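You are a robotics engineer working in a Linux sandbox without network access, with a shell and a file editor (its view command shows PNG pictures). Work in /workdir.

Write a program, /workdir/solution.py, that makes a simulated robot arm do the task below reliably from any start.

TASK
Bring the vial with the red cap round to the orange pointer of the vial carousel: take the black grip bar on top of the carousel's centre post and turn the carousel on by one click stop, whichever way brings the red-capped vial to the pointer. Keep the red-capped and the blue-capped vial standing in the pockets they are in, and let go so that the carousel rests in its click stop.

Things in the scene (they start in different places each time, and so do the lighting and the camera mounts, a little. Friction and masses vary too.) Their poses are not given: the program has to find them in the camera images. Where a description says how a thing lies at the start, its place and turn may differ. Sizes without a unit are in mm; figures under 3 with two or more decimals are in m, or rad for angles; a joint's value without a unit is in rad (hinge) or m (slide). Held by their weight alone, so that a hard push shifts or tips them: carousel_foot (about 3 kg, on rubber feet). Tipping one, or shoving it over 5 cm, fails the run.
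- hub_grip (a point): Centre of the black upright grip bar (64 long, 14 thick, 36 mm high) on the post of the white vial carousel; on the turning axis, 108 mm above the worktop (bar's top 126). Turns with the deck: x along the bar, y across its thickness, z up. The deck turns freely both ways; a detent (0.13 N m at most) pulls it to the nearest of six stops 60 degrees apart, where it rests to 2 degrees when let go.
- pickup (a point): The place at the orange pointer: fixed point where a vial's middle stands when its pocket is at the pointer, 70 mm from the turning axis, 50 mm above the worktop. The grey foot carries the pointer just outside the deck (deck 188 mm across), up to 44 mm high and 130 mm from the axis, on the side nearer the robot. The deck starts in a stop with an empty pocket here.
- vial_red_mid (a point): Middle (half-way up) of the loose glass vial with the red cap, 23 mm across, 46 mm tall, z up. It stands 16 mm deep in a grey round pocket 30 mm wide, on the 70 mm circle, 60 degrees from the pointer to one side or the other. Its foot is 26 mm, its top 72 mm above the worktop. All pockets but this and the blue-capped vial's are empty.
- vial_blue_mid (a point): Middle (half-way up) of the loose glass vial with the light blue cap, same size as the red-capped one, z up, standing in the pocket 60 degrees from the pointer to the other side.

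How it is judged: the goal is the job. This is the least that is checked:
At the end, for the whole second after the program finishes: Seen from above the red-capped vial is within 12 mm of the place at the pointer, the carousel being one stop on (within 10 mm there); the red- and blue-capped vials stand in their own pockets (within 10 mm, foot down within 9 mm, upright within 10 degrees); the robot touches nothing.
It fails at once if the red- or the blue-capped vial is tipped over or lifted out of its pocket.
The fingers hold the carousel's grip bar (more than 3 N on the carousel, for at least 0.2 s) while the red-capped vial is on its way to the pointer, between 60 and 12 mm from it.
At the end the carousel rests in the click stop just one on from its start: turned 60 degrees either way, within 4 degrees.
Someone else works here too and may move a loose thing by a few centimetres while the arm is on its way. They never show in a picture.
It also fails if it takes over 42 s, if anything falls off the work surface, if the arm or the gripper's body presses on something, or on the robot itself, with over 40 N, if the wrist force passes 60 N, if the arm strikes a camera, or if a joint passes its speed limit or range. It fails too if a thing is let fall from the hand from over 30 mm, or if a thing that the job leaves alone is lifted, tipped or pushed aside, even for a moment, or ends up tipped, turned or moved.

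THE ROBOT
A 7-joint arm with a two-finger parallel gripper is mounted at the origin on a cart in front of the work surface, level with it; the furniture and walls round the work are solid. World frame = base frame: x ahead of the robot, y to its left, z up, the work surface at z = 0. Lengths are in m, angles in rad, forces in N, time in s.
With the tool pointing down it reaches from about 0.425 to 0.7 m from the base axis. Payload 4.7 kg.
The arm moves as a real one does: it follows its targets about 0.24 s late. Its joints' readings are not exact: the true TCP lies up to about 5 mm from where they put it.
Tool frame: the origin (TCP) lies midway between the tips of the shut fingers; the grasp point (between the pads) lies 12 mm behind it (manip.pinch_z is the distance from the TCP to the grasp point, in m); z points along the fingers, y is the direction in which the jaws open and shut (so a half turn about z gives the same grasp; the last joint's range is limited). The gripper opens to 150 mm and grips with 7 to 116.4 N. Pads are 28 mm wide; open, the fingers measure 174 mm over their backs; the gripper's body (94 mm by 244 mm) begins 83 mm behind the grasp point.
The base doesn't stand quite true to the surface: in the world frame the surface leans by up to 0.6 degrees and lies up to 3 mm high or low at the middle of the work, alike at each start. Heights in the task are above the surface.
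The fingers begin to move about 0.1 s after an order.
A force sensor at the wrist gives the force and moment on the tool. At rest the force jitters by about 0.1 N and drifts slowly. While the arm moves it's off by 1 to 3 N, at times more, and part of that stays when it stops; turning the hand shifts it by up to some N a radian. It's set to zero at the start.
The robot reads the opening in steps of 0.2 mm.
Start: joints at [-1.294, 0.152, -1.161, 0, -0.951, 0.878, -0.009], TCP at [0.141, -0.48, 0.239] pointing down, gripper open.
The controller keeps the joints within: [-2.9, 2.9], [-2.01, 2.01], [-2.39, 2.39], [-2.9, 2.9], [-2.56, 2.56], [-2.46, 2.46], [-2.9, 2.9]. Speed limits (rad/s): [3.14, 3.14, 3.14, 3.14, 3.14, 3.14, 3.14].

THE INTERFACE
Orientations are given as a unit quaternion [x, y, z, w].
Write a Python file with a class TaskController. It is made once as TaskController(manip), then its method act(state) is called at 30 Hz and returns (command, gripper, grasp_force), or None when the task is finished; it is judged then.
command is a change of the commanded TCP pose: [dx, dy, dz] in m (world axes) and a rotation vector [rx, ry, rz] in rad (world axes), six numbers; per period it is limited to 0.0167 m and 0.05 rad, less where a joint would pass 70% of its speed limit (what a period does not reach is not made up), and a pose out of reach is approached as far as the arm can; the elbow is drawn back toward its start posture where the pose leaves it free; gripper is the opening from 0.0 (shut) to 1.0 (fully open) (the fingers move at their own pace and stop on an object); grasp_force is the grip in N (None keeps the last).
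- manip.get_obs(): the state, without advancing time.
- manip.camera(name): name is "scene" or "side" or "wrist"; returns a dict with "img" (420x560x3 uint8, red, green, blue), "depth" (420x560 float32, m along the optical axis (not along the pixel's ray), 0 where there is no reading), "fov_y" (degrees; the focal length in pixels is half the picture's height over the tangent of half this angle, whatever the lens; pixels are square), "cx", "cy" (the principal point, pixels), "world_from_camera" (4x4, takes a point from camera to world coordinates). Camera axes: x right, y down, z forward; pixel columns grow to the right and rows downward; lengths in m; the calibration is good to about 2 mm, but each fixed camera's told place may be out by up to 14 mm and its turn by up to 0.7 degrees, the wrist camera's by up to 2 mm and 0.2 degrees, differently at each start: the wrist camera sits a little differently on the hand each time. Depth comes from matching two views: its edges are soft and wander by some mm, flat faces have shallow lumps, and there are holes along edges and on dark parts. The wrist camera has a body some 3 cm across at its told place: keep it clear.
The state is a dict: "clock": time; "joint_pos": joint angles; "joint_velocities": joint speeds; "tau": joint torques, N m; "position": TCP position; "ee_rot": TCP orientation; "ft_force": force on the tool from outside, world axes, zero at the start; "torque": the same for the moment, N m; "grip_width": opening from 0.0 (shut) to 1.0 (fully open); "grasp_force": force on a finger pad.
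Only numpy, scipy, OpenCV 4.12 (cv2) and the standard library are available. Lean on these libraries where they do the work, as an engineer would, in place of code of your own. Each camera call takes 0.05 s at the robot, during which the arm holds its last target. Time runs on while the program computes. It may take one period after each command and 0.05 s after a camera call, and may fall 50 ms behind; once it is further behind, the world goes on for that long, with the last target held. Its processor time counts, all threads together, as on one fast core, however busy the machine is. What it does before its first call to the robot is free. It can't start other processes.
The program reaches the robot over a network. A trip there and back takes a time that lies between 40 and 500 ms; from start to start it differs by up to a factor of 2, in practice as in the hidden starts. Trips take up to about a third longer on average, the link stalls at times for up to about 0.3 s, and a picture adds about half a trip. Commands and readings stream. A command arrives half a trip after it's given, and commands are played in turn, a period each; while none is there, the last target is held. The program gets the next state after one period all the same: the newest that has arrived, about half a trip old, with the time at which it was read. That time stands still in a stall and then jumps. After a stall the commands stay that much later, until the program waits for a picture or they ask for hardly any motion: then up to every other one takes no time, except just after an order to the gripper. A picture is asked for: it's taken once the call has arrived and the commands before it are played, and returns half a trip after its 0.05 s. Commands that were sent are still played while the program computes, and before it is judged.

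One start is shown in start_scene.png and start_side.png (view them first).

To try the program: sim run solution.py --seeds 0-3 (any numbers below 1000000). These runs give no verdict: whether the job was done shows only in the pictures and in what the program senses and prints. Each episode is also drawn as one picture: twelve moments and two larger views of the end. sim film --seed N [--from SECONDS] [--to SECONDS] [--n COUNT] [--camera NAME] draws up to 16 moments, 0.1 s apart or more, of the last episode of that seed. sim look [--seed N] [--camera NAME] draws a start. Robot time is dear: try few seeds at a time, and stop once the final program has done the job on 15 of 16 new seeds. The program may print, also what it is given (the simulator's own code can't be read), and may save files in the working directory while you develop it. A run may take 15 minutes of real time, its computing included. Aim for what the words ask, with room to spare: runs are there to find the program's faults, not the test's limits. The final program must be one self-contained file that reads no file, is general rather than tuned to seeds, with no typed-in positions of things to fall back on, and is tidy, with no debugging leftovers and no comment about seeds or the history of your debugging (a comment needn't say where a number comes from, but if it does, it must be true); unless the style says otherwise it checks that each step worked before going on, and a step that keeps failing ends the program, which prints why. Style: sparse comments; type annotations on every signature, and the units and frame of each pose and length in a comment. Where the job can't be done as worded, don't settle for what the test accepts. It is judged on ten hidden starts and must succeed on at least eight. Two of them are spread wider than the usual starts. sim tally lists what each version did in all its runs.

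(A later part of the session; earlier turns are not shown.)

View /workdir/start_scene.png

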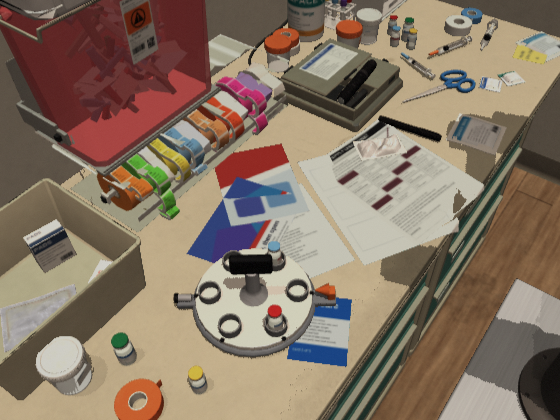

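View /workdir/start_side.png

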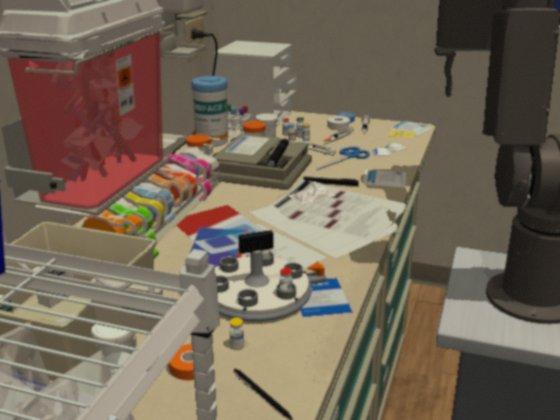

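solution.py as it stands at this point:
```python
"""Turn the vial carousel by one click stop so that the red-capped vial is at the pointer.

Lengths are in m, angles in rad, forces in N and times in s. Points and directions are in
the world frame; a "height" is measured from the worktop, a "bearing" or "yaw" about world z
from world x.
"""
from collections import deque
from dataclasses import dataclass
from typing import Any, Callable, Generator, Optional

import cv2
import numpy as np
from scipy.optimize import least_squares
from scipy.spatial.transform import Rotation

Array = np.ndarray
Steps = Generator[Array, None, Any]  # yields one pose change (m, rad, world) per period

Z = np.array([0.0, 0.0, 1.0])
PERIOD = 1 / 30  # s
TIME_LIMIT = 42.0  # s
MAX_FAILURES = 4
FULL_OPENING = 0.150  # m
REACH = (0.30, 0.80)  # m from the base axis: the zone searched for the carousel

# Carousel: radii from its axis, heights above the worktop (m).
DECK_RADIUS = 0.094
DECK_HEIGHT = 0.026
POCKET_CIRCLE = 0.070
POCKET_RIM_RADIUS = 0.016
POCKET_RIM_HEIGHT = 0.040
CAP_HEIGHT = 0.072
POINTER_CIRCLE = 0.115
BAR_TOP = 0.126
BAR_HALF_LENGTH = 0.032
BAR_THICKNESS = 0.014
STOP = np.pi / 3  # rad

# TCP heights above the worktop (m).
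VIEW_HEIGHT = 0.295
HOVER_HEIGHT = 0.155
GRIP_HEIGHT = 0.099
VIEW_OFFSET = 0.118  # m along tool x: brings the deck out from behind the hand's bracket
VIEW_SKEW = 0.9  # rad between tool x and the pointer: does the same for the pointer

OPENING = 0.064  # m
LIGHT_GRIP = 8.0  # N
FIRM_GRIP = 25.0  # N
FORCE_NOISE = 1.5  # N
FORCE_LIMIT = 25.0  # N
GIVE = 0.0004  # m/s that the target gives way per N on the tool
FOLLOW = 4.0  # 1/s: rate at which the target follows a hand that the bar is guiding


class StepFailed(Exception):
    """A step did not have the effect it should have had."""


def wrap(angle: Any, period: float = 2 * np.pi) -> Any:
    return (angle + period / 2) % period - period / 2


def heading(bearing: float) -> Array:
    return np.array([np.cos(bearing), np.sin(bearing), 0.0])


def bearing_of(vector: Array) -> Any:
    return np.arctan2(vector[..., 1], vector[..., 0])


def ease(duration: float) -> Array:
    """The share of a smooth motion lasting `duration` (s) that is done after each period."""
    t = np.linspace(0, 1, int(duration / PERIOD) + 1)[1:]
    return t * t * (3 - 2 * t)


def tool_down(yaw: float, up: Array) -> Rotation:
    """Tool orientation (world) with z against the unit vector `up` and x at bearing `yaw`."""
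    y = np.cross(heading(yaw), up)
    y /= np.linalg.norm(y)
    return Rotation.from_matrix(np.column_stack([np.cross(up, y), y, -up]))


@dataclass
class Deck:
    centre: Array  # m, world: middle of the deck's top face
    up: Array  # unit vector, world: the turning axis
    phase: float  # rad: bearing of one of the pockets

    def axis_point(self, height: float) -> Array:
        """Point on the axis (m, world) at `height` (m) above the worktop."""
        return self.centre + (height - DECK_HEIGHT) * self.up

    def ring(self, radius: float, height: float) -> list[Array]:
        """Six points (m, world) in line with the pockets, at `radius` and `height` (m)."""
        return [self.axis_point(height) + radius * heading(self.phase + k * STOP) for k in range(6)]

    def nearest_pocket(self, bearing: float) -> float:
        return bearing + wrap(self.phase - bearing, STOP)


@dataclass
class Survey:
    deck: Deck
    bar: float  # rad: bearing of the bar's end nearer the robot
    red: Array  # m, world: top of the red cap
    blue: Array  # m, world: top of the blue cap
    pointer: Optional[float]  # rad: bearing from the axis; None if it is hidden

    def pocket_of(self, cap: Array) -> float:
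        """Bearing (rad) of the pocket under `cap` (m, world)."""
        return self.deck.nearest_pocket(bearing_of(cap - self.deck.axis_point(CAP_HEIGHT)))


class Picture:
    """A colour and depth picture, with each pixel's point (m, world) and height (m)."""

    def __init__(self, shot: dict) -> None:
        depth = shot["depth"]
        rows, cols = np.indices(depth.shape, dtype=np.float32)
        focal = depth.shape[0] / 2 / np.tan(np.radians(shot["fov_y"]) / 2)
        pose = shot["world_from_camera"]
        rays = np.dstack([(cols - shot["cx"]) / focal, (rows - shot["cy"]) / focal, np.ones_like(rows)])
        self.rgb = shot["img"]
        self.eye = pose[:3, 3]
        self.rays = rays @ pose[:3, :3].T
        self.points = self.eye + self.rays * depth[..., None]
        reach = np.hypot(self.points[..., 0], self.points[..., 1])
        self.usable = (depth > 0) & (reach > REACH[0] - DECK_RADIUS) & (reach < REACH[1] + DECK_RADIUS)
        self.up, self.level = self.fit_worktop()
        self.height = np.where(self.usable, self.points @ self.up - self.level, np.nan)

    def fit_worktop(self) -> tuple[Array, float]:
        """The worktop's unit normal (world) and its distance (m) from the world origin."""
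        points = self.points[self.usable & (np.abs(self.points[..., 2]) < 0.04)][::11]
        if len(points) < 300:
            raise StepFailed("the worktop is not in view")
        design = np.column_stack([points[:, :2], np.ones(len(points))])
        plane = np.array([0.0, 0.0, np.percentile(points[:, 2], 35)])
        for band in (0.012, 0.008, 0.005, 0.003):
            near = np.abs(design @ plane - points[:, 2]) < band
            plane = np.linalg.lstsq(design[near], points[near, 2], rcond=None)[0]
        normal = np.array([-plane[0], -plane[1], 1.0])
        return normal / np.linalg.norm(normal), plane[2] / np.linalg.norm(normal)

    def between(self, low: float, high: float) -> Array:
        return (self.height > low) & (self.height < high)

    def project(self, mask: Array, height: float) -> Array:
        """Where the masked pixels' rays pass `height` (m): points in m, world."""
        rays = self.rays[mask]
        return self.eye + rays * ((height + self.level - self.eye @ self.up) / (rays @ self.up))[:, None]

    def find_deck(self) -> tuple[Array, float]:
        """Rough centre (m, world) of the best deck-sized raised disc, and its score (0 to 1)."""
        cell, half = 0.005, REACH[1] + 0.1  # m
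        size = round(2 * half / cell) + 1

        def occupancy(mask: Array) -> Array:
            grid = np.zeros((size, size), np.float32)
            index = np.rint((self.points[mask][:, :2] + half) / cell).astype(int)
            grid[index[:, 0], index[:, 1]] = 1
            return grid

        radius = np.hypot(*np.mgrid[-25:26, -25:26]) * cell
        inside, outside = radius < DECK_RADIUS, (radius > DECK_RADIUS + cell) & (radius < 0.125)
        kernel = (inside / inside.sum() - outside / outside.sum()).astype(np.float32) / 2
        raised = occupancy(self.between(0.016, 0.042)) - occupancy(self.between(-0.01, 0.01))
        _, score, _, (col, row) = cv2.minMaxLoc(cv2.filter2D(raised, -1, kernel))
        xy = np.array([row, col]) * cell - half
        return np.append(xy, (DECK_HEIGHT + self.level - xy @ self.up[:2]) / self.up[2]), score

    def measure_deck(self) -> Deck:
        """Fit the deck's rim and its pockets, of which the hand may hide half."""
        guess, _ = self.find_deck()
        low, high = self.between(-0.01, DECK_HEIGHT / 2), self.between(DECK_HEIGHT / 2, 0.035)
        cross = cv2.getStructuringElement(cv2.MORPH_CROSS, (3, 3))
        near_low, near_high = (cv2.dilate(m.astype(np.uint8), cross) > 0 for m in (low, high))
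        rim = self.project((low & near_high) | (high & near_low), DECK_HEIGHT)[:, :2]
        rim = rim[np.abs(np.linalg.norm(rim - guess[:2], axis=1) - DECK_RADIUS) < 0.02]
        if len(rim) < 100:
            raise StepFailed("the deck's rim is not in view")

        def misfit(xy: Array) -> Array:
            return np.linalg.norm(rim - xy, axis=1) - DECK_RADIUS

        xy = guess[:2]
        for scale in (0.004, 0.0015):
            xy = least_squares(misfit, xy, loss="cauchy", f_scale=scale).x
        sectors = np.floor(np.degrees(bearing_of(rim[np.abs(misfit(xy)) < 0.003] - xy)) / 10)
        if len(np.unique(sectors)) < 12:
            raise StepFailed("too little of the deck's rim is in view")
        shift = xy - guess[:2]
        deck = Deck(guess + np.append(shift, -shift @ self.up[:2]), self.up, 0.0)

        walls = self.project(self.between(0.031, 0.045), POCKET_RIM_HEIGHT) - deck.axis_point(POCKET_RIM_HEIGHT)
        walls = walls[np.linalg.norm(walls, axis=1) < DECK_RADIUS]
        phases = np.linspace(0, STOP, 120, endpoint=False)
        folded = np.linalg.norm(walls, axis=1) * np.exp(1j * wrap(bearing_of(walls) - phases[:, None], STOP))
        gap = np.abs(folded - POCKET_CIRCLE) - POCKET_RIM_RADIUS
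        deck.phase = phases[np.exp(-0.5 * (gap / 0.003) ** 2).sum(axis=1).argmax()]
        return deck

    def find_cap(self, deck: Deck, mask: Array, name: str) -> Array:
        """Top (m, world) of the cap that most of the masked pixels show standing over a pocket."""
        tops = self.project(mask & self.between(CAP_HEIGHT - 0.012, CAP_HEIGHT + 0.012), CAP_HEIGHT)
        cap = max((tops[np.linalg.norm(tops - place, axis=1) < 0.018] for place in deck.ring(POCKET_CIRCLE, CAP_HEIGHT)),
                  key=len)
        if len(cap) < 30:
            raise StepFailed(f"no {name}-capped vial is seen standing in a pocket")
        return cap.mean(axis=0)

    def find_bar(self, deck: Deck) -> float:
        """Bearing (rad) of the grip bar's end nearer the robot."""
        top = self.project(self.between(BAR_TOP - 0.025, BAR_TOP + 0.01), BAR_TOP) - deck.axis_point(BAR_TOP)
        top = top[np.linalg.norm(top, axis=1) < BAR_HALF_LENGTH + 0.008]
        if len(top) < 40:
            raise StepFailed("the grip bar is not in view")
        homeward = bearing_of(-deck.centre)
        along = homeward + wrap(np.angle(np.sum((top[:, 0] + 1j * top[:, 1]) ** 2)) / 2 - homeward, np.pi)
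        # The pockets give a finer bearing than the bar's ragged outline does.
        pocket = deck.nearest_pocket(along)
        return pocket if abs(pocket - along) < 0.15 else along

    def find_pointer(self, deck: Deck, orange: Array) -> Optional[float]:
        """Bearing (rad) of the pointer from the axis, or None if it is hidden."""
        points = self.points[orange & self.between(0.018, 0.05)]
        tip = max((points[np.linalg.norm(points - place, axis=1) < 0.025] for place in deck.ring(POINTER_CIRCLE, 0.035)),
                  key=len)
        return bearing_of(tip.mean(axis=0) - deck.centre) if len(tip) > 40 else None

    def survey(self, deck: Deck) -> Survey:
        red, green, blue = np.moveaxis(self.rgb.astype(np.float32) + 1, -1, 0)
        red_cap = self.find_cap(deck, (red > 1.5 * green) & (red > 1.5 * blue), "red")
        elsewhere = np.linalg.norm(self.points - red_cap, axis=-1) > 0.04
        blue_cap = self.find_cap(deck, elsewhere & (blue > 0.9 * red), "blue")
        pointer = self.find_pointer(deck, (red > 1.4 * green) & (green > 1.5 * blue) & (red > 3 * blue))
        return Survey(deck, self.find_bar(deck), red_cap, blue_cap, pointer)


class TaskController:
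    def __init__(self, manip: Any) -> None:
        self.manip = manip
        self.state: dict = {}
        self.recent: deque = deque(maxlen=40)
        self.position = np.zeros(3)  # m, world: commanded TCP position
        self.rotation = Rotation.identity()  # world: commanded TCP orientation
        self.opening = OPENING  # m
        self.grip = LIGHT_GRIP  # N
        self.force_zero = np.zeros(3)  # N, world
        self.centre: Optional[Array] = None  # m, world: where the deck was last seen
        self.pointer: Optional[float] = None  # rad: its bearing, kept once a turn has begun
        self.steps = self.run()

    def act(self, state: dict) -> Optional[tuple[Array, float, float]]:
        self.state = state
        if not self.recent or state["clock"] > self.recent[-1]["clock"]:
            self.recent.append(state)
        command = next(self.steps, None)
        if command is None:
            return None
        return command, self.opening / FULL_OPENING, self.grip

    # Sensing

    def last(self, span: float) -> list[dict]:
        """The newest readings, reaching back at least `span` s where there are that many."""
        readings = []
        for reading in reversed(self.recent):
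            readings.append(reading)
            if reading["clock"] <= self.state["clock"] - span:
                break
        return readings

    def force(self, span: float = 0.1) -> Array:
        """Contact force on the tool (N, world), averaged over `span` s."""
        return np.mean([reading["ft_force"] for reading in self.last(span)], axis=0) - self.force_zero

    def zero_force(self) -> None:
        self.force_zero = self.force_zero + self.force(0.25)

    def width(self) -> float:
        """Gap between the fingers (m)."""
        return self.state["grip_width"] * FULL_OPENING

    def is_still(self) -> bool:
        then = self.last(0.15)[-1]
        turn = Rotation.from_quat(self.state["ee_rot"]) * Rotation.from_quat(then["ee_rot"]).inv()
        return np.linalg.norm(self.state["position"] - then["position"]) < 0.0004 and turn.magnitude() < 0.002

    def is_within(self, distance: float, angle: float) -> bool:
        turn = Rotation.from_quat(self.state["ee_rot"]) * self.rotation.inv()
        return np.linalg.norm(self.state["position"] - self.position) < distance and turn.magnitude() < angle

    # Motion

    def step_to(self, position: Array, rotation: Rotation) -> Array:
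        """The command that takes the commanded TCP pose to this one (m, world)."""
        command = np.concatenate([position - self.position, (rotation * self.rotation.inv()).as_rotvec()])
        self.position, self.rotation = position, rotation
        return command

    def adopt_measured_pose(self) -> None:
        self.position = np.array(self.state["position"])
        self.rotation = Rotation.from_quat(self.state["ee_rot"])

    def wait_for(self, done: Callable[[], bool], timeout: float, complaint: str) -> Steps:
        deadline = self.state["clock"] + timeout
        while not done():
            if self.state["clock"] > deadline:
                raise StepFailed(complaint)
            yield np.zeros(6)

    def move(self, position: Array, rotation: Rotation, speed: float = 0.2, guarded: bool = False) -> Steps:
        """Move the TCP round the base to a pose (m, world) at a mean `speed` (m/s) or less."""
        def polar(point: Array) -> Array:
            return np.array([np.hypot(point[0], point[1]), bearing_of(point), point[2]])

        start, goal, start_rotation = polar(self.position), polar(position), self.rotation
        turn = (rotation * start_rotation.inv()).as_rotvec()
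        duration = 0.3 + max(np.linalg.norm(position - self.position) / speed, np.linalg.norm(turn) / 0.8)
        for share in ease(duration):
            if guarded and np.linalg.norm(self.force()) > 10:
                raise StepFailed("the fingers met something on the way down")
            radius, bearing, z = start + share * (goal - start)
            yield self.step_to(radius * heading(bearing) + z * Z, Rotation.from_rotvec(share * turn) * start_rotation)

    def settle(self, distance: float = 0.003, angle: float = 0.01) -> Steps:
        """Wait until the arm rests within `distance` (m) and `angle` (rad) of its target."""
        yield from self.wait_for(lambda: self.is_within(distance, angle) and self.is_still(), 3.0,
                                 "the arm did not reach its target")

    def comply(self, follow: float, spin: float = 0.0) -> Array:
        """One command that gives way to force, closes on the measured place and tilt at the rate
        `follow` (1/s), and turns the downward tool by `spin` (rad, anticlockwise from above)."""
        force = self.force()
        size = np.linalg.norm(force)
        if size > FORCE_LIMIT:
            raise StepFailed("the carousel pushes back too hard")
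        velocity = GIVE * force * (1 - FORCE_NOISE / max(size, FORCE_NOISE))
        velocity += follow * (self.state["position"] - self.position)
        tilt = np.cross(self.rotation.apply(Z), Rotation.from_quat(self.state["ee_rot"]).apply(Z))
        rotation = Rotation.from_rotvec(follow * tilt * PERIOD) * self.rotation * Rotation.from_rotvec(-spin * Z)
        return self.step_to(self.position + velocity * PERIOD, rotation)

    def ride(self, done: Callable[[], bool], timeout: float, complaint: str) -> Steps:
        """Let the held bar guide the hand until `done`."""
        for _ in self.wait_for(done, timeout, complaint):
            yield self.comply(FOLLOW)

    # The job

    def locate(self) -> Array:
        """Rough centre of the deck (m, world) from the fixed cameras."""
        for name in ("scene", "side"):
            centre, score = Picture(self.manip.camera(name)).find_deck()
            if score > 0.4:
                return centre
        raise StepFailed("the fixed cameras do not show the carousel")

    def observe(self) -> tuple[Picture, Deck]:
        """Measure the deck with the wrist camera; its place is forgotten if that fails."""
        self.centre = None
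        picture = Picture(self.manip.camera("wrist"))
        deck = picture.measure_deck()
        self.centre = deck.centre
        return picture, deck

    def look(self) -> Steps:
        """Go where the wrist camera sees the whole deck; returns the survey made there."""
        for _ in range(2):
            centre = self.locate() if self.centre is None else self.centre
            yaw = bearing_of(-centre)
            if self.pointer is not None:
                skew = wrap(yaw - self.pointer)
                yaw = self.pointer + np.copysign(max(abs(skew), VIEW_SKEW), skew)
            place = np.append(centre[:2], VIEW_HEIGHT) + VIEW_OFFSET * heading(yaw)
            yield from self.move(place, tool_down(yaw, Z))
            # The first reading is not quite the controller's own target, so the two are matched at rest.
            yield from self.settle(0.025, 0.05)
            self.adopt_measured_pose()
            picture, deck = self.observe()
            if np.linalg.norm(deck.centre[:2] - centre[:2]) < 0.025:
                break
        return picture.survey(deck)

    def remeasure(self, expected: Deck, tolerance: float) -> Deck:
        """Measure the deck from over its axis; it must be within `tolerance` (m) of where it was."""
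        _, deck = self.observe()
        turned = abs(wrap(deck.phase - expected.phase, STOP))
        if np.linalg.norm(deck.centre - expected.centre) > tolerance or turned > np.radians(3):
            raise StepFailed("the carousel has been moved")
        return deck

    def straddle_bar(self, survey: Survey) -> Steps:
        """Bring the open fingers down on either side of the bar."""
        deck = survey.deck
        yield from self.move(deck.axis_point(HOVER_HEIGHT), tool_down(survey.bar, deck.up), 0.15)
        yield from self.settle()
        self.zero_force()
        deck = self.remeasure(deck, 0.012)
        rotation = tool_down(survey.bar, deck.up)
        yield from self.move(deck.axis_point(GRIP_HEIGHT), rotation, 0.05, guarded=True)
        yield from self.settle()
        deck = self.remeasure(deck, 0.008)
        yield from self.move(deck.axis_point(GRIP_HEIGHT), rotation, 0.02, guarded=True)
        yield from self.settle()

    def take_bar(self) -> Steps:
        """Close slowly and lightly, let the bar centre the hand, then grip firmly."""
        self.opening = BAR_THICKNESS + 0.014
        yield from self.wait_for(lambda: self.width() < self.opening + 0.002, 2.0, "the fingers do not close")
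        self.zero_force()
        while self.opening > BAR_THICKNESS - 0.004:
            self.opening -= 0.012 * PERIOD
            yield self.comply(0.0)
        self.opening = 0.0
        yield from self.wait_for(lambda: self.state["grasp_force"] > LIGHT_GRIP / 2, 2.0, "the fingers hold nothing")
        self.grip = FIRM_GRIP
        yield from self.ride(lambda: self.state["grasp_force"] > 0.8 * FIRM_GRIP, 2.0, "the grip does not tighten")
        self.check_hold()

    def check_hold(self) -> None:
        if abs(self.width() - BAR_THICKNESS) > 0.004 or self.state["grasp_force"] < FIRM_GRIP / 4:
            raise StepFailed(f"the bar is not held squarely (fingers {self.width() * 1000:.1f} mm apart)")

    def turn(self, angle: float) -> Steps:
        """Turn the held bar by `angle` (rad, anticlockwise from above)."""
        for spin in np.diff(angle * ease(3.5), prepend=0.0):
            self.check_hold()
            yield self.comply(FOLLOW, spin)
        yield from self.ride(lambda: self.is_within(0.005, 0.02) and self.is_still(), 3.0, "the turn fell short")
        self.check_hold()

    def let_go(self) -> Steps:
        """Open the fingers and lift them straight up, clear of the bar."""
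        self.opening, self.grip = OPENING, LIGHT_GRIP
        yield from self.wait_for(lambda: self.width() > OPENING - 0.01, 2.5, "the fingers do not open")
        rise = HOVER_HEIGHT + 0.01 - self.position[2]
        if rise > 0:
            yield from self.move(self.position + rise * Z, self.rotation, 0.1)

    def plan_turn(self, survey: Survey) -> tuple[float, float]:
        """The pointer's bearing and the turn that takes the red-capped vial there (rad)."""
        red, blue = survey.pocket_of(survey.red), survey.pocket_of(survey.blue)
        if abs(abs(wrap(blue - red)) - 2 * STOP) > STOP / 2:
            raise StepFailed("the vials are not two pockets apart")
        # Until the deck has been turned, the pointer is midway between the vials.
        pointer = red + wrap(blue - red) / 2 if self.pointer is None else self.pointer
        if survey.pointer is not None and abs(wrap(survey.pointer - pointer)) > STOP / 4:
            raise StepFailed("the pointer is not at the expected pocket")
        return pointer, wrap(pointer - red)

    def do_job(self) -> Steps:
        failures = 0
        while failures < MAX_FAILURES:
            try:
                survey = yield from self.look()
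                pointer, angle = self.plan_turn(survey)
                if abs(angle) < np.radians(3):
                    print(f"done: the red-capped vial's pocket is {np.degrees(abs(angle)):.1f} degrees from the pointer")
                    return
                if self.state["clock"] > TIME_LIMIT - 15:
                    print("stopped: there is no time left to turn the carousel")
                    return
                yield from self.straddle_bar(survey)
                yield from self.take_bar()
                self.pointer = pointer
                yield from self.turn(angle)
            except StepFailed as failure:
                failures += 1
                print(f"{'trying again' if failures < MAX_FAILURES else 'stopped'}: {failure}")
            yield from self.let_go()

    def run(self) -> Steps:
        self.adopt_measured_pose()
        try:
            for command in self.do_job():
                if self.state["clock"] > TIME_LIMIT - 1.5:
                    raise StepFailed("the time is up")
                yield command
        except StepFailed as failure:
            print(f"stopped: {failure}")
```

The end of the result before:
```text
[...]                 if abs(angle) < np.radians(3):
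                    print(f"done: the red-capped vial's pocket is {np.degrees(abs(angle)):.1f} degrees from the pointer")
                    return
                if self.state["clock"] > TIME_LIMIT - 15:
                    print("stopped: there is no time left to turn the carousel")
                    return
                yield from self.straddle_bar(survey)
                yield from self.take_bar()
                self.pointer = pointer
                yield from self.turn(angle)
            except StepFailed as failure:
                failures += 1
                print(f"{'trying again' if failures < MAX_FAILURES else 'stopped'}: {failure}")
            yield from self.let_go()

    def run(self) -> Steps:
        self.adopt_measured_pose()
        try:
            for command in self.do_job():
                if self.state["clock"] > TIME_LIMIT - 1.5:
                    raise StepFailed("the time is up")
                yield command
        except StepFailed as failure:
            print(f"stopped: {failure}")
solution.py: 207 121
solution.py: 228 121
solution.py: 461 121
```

```bash
cd /workdir; python3 - <<'E'
s=open('solution.py').read()
def rep(a,b):
    global s
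    assert s.count(a)==1,a
    s=s.replace(a,b)
a=s.index("    def settle(");b=s.index("    def comply(")
s=s[:a]+'''    def settle(self) -> Steps:
        """Wait until the arm rests at its target. The controller's target cannot be read, so it is
        taken from the resting arm after the first move and after any move that fell short."""
        known, self.target_known = self.target_known, False
        distance, angle = (0.003, 0.01) if known else (0.025, 0.05)  # m, rad
        yield from self.wait_for(lambda: self.is_within(distance, angle) and self.is_still(), 3.0,
                                 "the arm did not reach its target")
        if not known:
            self.adopt_measured_pose()
        self.target_known = True

'''+s[b:]
rep('''            # The first reading is not quite the controller's own target, so the two are matched at rest.
            yield from self.settle(0.025, 0.05)
            self.adopt_measured_pose()
''','''            yield from self.settle()
''')
rep("        self.opening = OPENING  # m\n","        self.target_known = False\n        self.opening = OPENING  # m\n")
rep('''        cap = max((tops[np.linalg.norm(tops - place, axis=1) < 0.018] for place in deck.ring(POCKET_CIRCLE, CAP_HEIGHT)),
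                  key=len)
''','''        cap = largest_cluster(tops, deck.ring(POCKET_CIRCLE, CAP_HEIGHT), 0.018)
''')
rep('''        tip = max((points[np.linalg.norm(points - place, axis=1) < 0.025] for place in deck.ring(POINTER_CIRCLE, 0.035)),
                  key=len)
''','''        tip = largest_cluster(points, deck.ring(POINTER_CIRCLE, POINTER_HEIGHT), 0.025)
''')
rep("POINTER_CIRCLE = 0.115\n","POINTER_CIRCLE = 0.115\nPOINTER_HEIGHT = 0.035\n")
rep('''def tool_down(''','''def largest_cluster(points: Array, places: list[Array], radius: float) -> Array:
    """The points (m, world) within `radius` (m) of whichever place has the most of them."""
    return max((points[np.linalg.norm(points - place, axis=1) < radius] for place in places), key=len)


def tool_down(''')
rep('''print(f"done: the red-capped vial's pocket is {np.degrees(abs(angle)):.1f} degrees from the pointer")''',
    '''print(f"done: the red-capped vial's pocket is at the pointer, {np.degrees(abs(angle)):.1f} deg off")''')
rep("GRIP_HEIGHT = 0.099\n","GRIP_HEIGHT = 0.099  # the fingertips stay above the post\n\n")
rep("VIEW_OFFSET * heading(yaw)\n","VIEW_OFFSET * heading(yaw)  # m, world\n")
rep("- self.position[2]\n","- self.position[2]  # m along world z\n")
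rep("self.opening = BAR_THICKNESS + 0.014\n","self.opening = BAR_THICKNESS + 0.014  # m\n")
rep("for band in (0.012, 0.008, 0.005, 0.003):","for band in (0.012, 0.008, 0.005, 0.003):  # m")
rep("for scale in (0.004, 0.0015):","for scale in (0.004, 0.0015):  # m")
rep('''    def nearest_pocket(self, bearing: float) -> float:
''','''    def nearest_pocket(self, bearing: float) -> float:
        """Bearing (rad) of the pocket nearest to `bearing` (rad)."""
''')
rep('''    def between(self, low: float, high: float) -> Array:
''','''    def between(self, low: float, high: float) -> Array:
        """Mask of the pixels between two heights (m) above the worktop."""
''')
rep('''    def is_within(self, distance: float, angle: float) -> bool:
''','''    def is_within(self, distance: float, angle: float) -> bool:
        """Whether the TCP is within `distance` (m) and `angle` (rad) of its commanded pose."""
''')
rep('''        def polar(point: Array) -> Array:
''','''        def polar(point: Array) -> Array:  # m, world -> radius (m), bearing (rad), z (m)
''')
open('solution.py','w').write(s)
E
awk 'length>120{print FILENAME": "FNR" "length}' solution.py; sim run solution.py --seeds 100-107
```

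```text
seed 100: ran (21.54 s, 0.1 s of it while the program computed)
  peaks (forces smoothed over 0.04 s; joint_speed as a share of its limit): {'wrist_N': 4.06, 'joint_speed': 0.35}
  printed:
    done: the red-capped vial's pocket is at the pointer, 0.0 deg off
seed 101: ran (21.87 s, 0.18 s of it while the program computed)
  peaks (forces smoothed over 0.04 s; joint_speed as a share of its limit): {'wrist_N': 7.25, 'joint_speed': 0.36}
  printed:
    done: the red-capped vial's pocket is at the pointer, 0.5 deg off
seed 102: ran (20.67 s, 0.07 s of it while the program computed)
  peaks (forces smoothed over 0.04 s; joint_speed as a share of its limit): {'wrist_N': 4.08, 'joint_speed': 0.21}
  printed:
    done: the red-capped vial's pocket is at the pointer, 0.0 deg off
seed 103: ran (19.86 s, 0.09 s of it while the program computed)
  peaks (forces smoothed over 0.04 s; joint_speed as a share of its limit): {'wrist_N': 4.06, 'joint_speed': 0.19}
  printed:
    done: the red-capped vial's pocket is at the pointer, 0.0 deg off
seed 104: ran (21.63 s, 0.14 s of it while the program computed)
  peaks (forces smoothed over 0.04 s; joint_speed as a share of its limit): {'wrist_N': 7.56, 'joint_speed': 0.35}
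  printed:
    done: the red-capped vial's pocket is at the pointer, 0.5 deg off
seed 105: ran (20.92 s, 0.16 s of it while the program computed)
  peaks (forces smoothed over 0.04 s; joint_speed as a share of its limit): {'wrist_N': 6.48, 'joint_speed': 0.2}
  printed:
    done: the red-capped vial's pocket is at the pointer, 0.5 deg off
seed 106: ran (22.17 s, 0.38 s of it while the program computed)
  peaks (forces smoothed over 0.04 s; joint_speed as a share of its limit): {'wrist_N': 5.92, 'joint_speed': 0.37}
  printed:
    done: the red-capped vial's pocket is at the pointer, 0.0 deg off
seed 107: ran (21.58 s, 0.17 s of it while the program computed)
  peaks (forces smoothed over 0.04 s; joint_speed as a share of its limit): {'wrist_N': 5.46, 'joint_speed': 0.36}
  printed:
    done: the red-capped vial's pocket is at the pointer, 0.5 deg off
seed 100 drawn, picture: /workdir/pics/film_26_100.png
seed 101 drawn, picture: /workdir/pics/film_26_101.png
seed 102 drawn, picture: /workdir/pics/film_26_102.png
seed 103 drawn, picture: /workdir/pics/film_26_103.png
seed 104 drawn, picture: /workdir/pics/film_26_104.png
seed 105 drawn, picture: /workdir/pics/film_26_105.png
seed 106 drawn, picture: /workdir/pics/film_26_106.png
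seed 107 drawn, picture: /workdir/pics/film_26_107.png
8 run
```

```bash
cd /workdir; sim run solution.py --seeds 108-115; python3 - <<'E'
import cv2,glob,numpy as np
fs=[sorted(glob.glob(f'pics/film_*_{s}.png'))[-1] for s in range(100,116)]
t=[]
for s,f in zip(range(100,116),fs):
    im=cv2.imread(f);a=im[675:905,170:440].copy();b=cv2.resize(im[860:1050,740:1010],(327,230))
    cv2.putText(a,str(s),(3,222),0,.6,(0,0,255),2);t.append(np.hstack([a,b]))
t+=[np.zeros_like(t[0])]*2
cv2.imwrite('dev/ends.png',np.vstack([np.hstack(t[i:i+3]) for i in range(0,18,3)]))
t=[np.hstack([cv2.imread(f)[:225,:300],cv2.imread(f)[450:675,900:1200]]) for f in fs];t+=[np.zeros_like(t[0])]*2
cv2.imwrite('dev/startend.png',np.vstack([np.hstack(t[i:i+3]) for i in range(0,18,3)]))
E
sim tally
```

View /workdir/dev/ends.png

View /workdir/dev/startend.png

```text
seed 108: ran (20.51 s, 0.14 s of it while the program computed)
  peaks (forces smoothed over 0.04 s; joint_speed as a share of its limit): {'wrist_N': 4.06, 'joint_speed': 0.21}
  printed:
    done: the red-capped vial's pocket is at the pointer, 0.0 deg off
seed 109: ran (22.51 s, 0.16 s of it while the program computed)
  peaks (forces smoothed over 0.04 s; joint_speed as a share of its limit): {'wrist_N': 4.98, 'joint_speed': 0.36}
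  printed:
    done: the red-capped vial's pocket is at the pointer, 0.5 deg off
seed 110: ran (21.48 s, 0.12 s of it while the program computed)
  peaks (forces smoothed over 0.04 s; joint_speed as a share of its limit): {'wrist_N': 4.6, 'joint_speed': 0.37}
  printed:
    done: the red-capped vial's pocket is at the pointer, 0.0 deg off
seed 111: ran (20.66 s, 0.17 s of it while the program computed)
  peaks (forces smoothed over 0.04 s; joint_speed as a share of its limit): {'wrist_N': 7.16, 'joint_speed': 0.21}
  printed:
    done: the red-capped vial's pocket is at the pointer, 0.0 deg off
seed 112: ran (21.62 s, 0.11 s of it while the program computed)
  peaks (forces smoothed over 0.04 s; joint_speed as a share of its limit): {'wrist_N': 5.42, 'joint_speed': 0.35}
  printed:
    done: the red-capped vial's pocket is at the pointer, 0.0 deg off
seed 113: ran (21.02 s, 0.1 s of it while the program computed)
  peaks (forces smoothed over 0.04 s; joint_speed as a share of its limit): {'wrist_N': 7.7, 'joint_speed': 0.37}
  printed:
    done: the red-capped vial's pocket is at the pointer, 0.0 deg off
seed 114: ran (19.04 s, 0.19 s of it while the program computed)
  peaks (forces smoothed over 0.04 s; joint_speed as a share of its limit): {'wrist_N': 4.06, 'joint_speed': 0.2}
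  printed:
    done: the red-capped vial's pocket is at the pointer, 0.0 deg off
seed 115: ran (21.75 s, 0.05 s of it while the program computed)
  peaks (forces smoothed over 0.04 s; joint_speed as a share of its limit): {'wrist_N': 8.57, 'joint_speed': 0.35}
  printed:
    done: the red-capped vial's pocket is at the pointer, 0.5 deg off
seed 108 drawn, picture: /workdir/pics/film_34_108.png
seed 109 drawn, picture: /workdir/pics/film_34_109.png
seed 110 drawn, picture: /workdir/pics/film_34_110.png
seed 111 drawn, picture: /workdir/pics/film_34_111.png
seed 112 drawn, picture: /workdir/pics/film_34_112.png
seed 113 drawn, picture: /workdir/pics/film_34_113.png
seed 114 drawn, picture: /workdir/pics/film_34_114.png
seed 115 drawn, picture: /workdir/pics/film_34_115.png
8 run
version 1, dev/probe0.py: 4 runs, on seeds 0-3; peak wrist force 4 N, highest fall 0 mm
version 2, dev/probe1.py: 2 runs, on seeds 2-3; peak wrist force 4 N, highest fall 0 mm
version 3, dev/logged.py: 2 runs, on seeds 4-5; peak wrist force 16 N, highest fall 0 mm
version 4, dev/logged.py: 4 runs, on seeds 5-8; peak wrist force 20 N, highest fall 0 mm
version 5, dev/logged.py: 4 runs, on seeds 5-6,9-10; peak wrist force 13 N, highest fall 0 mm
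version 6, dev/fa.py: 1 runs, on seeds 10; peak wrist force 8 N, highest fall 0 mm
version 7, dev/fb.py: 1 runs, on seeds 11; peak wrist force 4 N, highest fall 0 mm
version 8, solution.py as it stands: 16 runs, on seeds 100-115; peak wrist force 9 N, highest fall 0 mm
```

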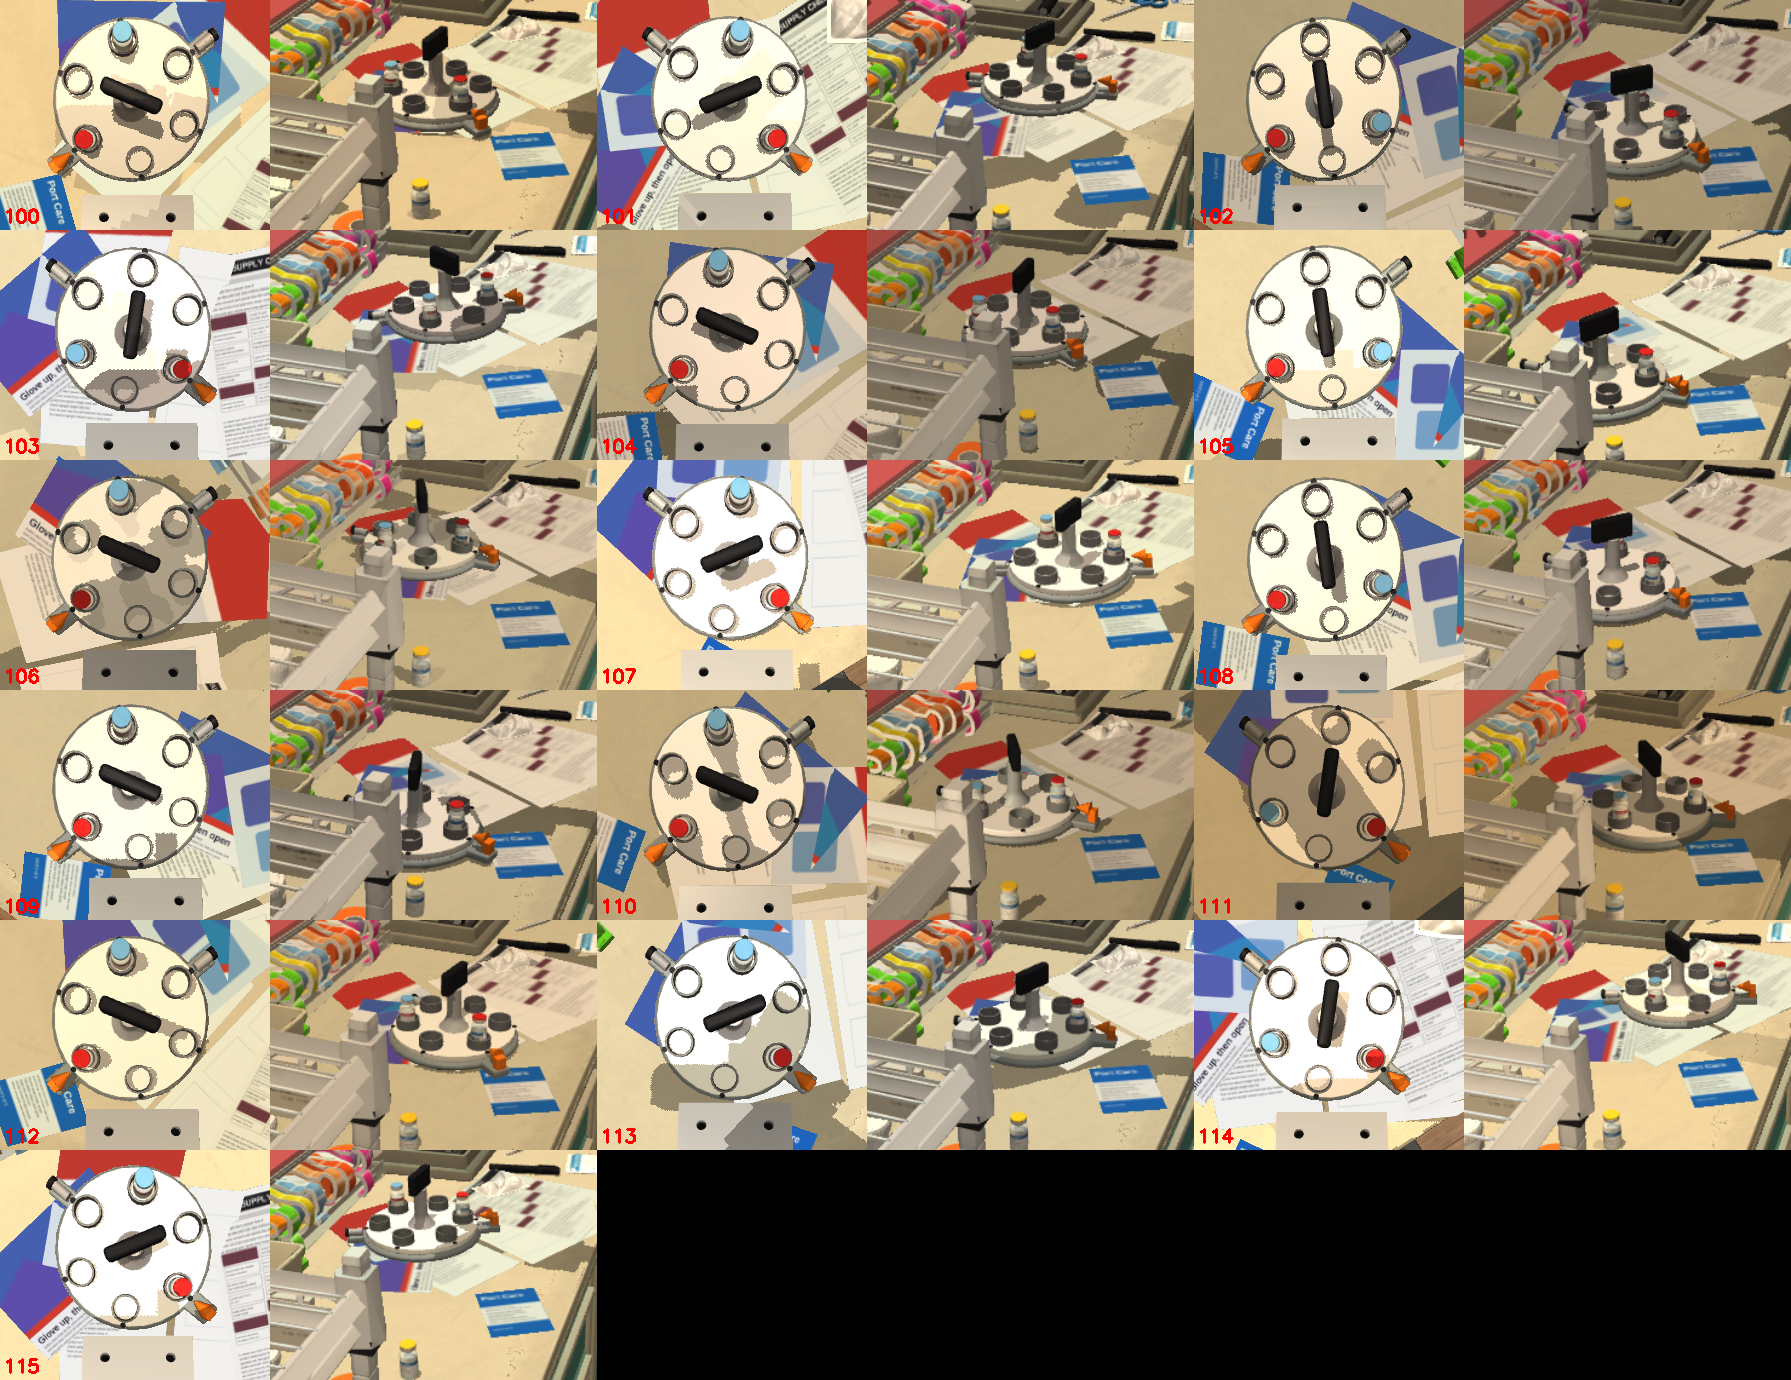

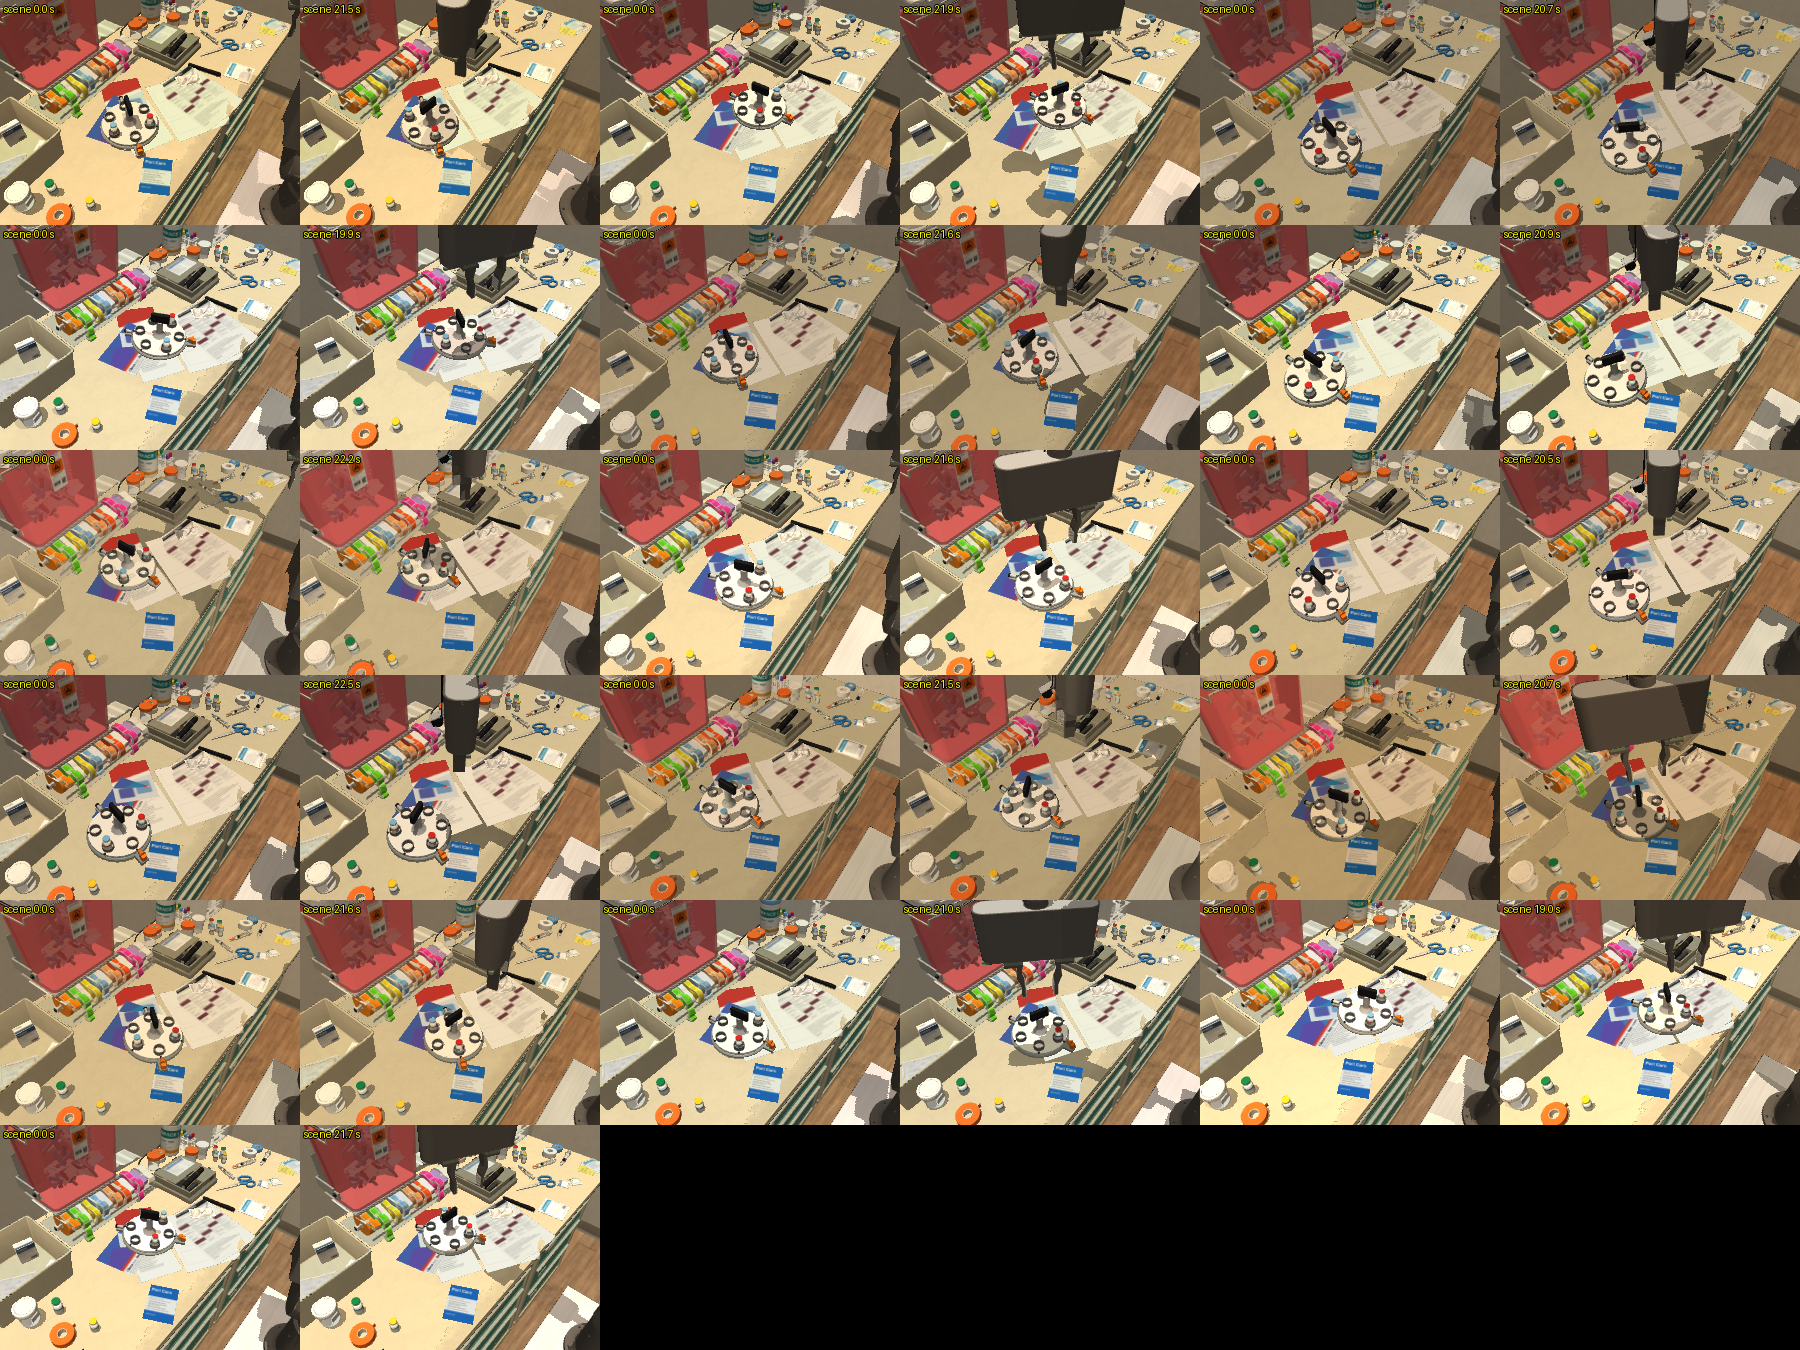

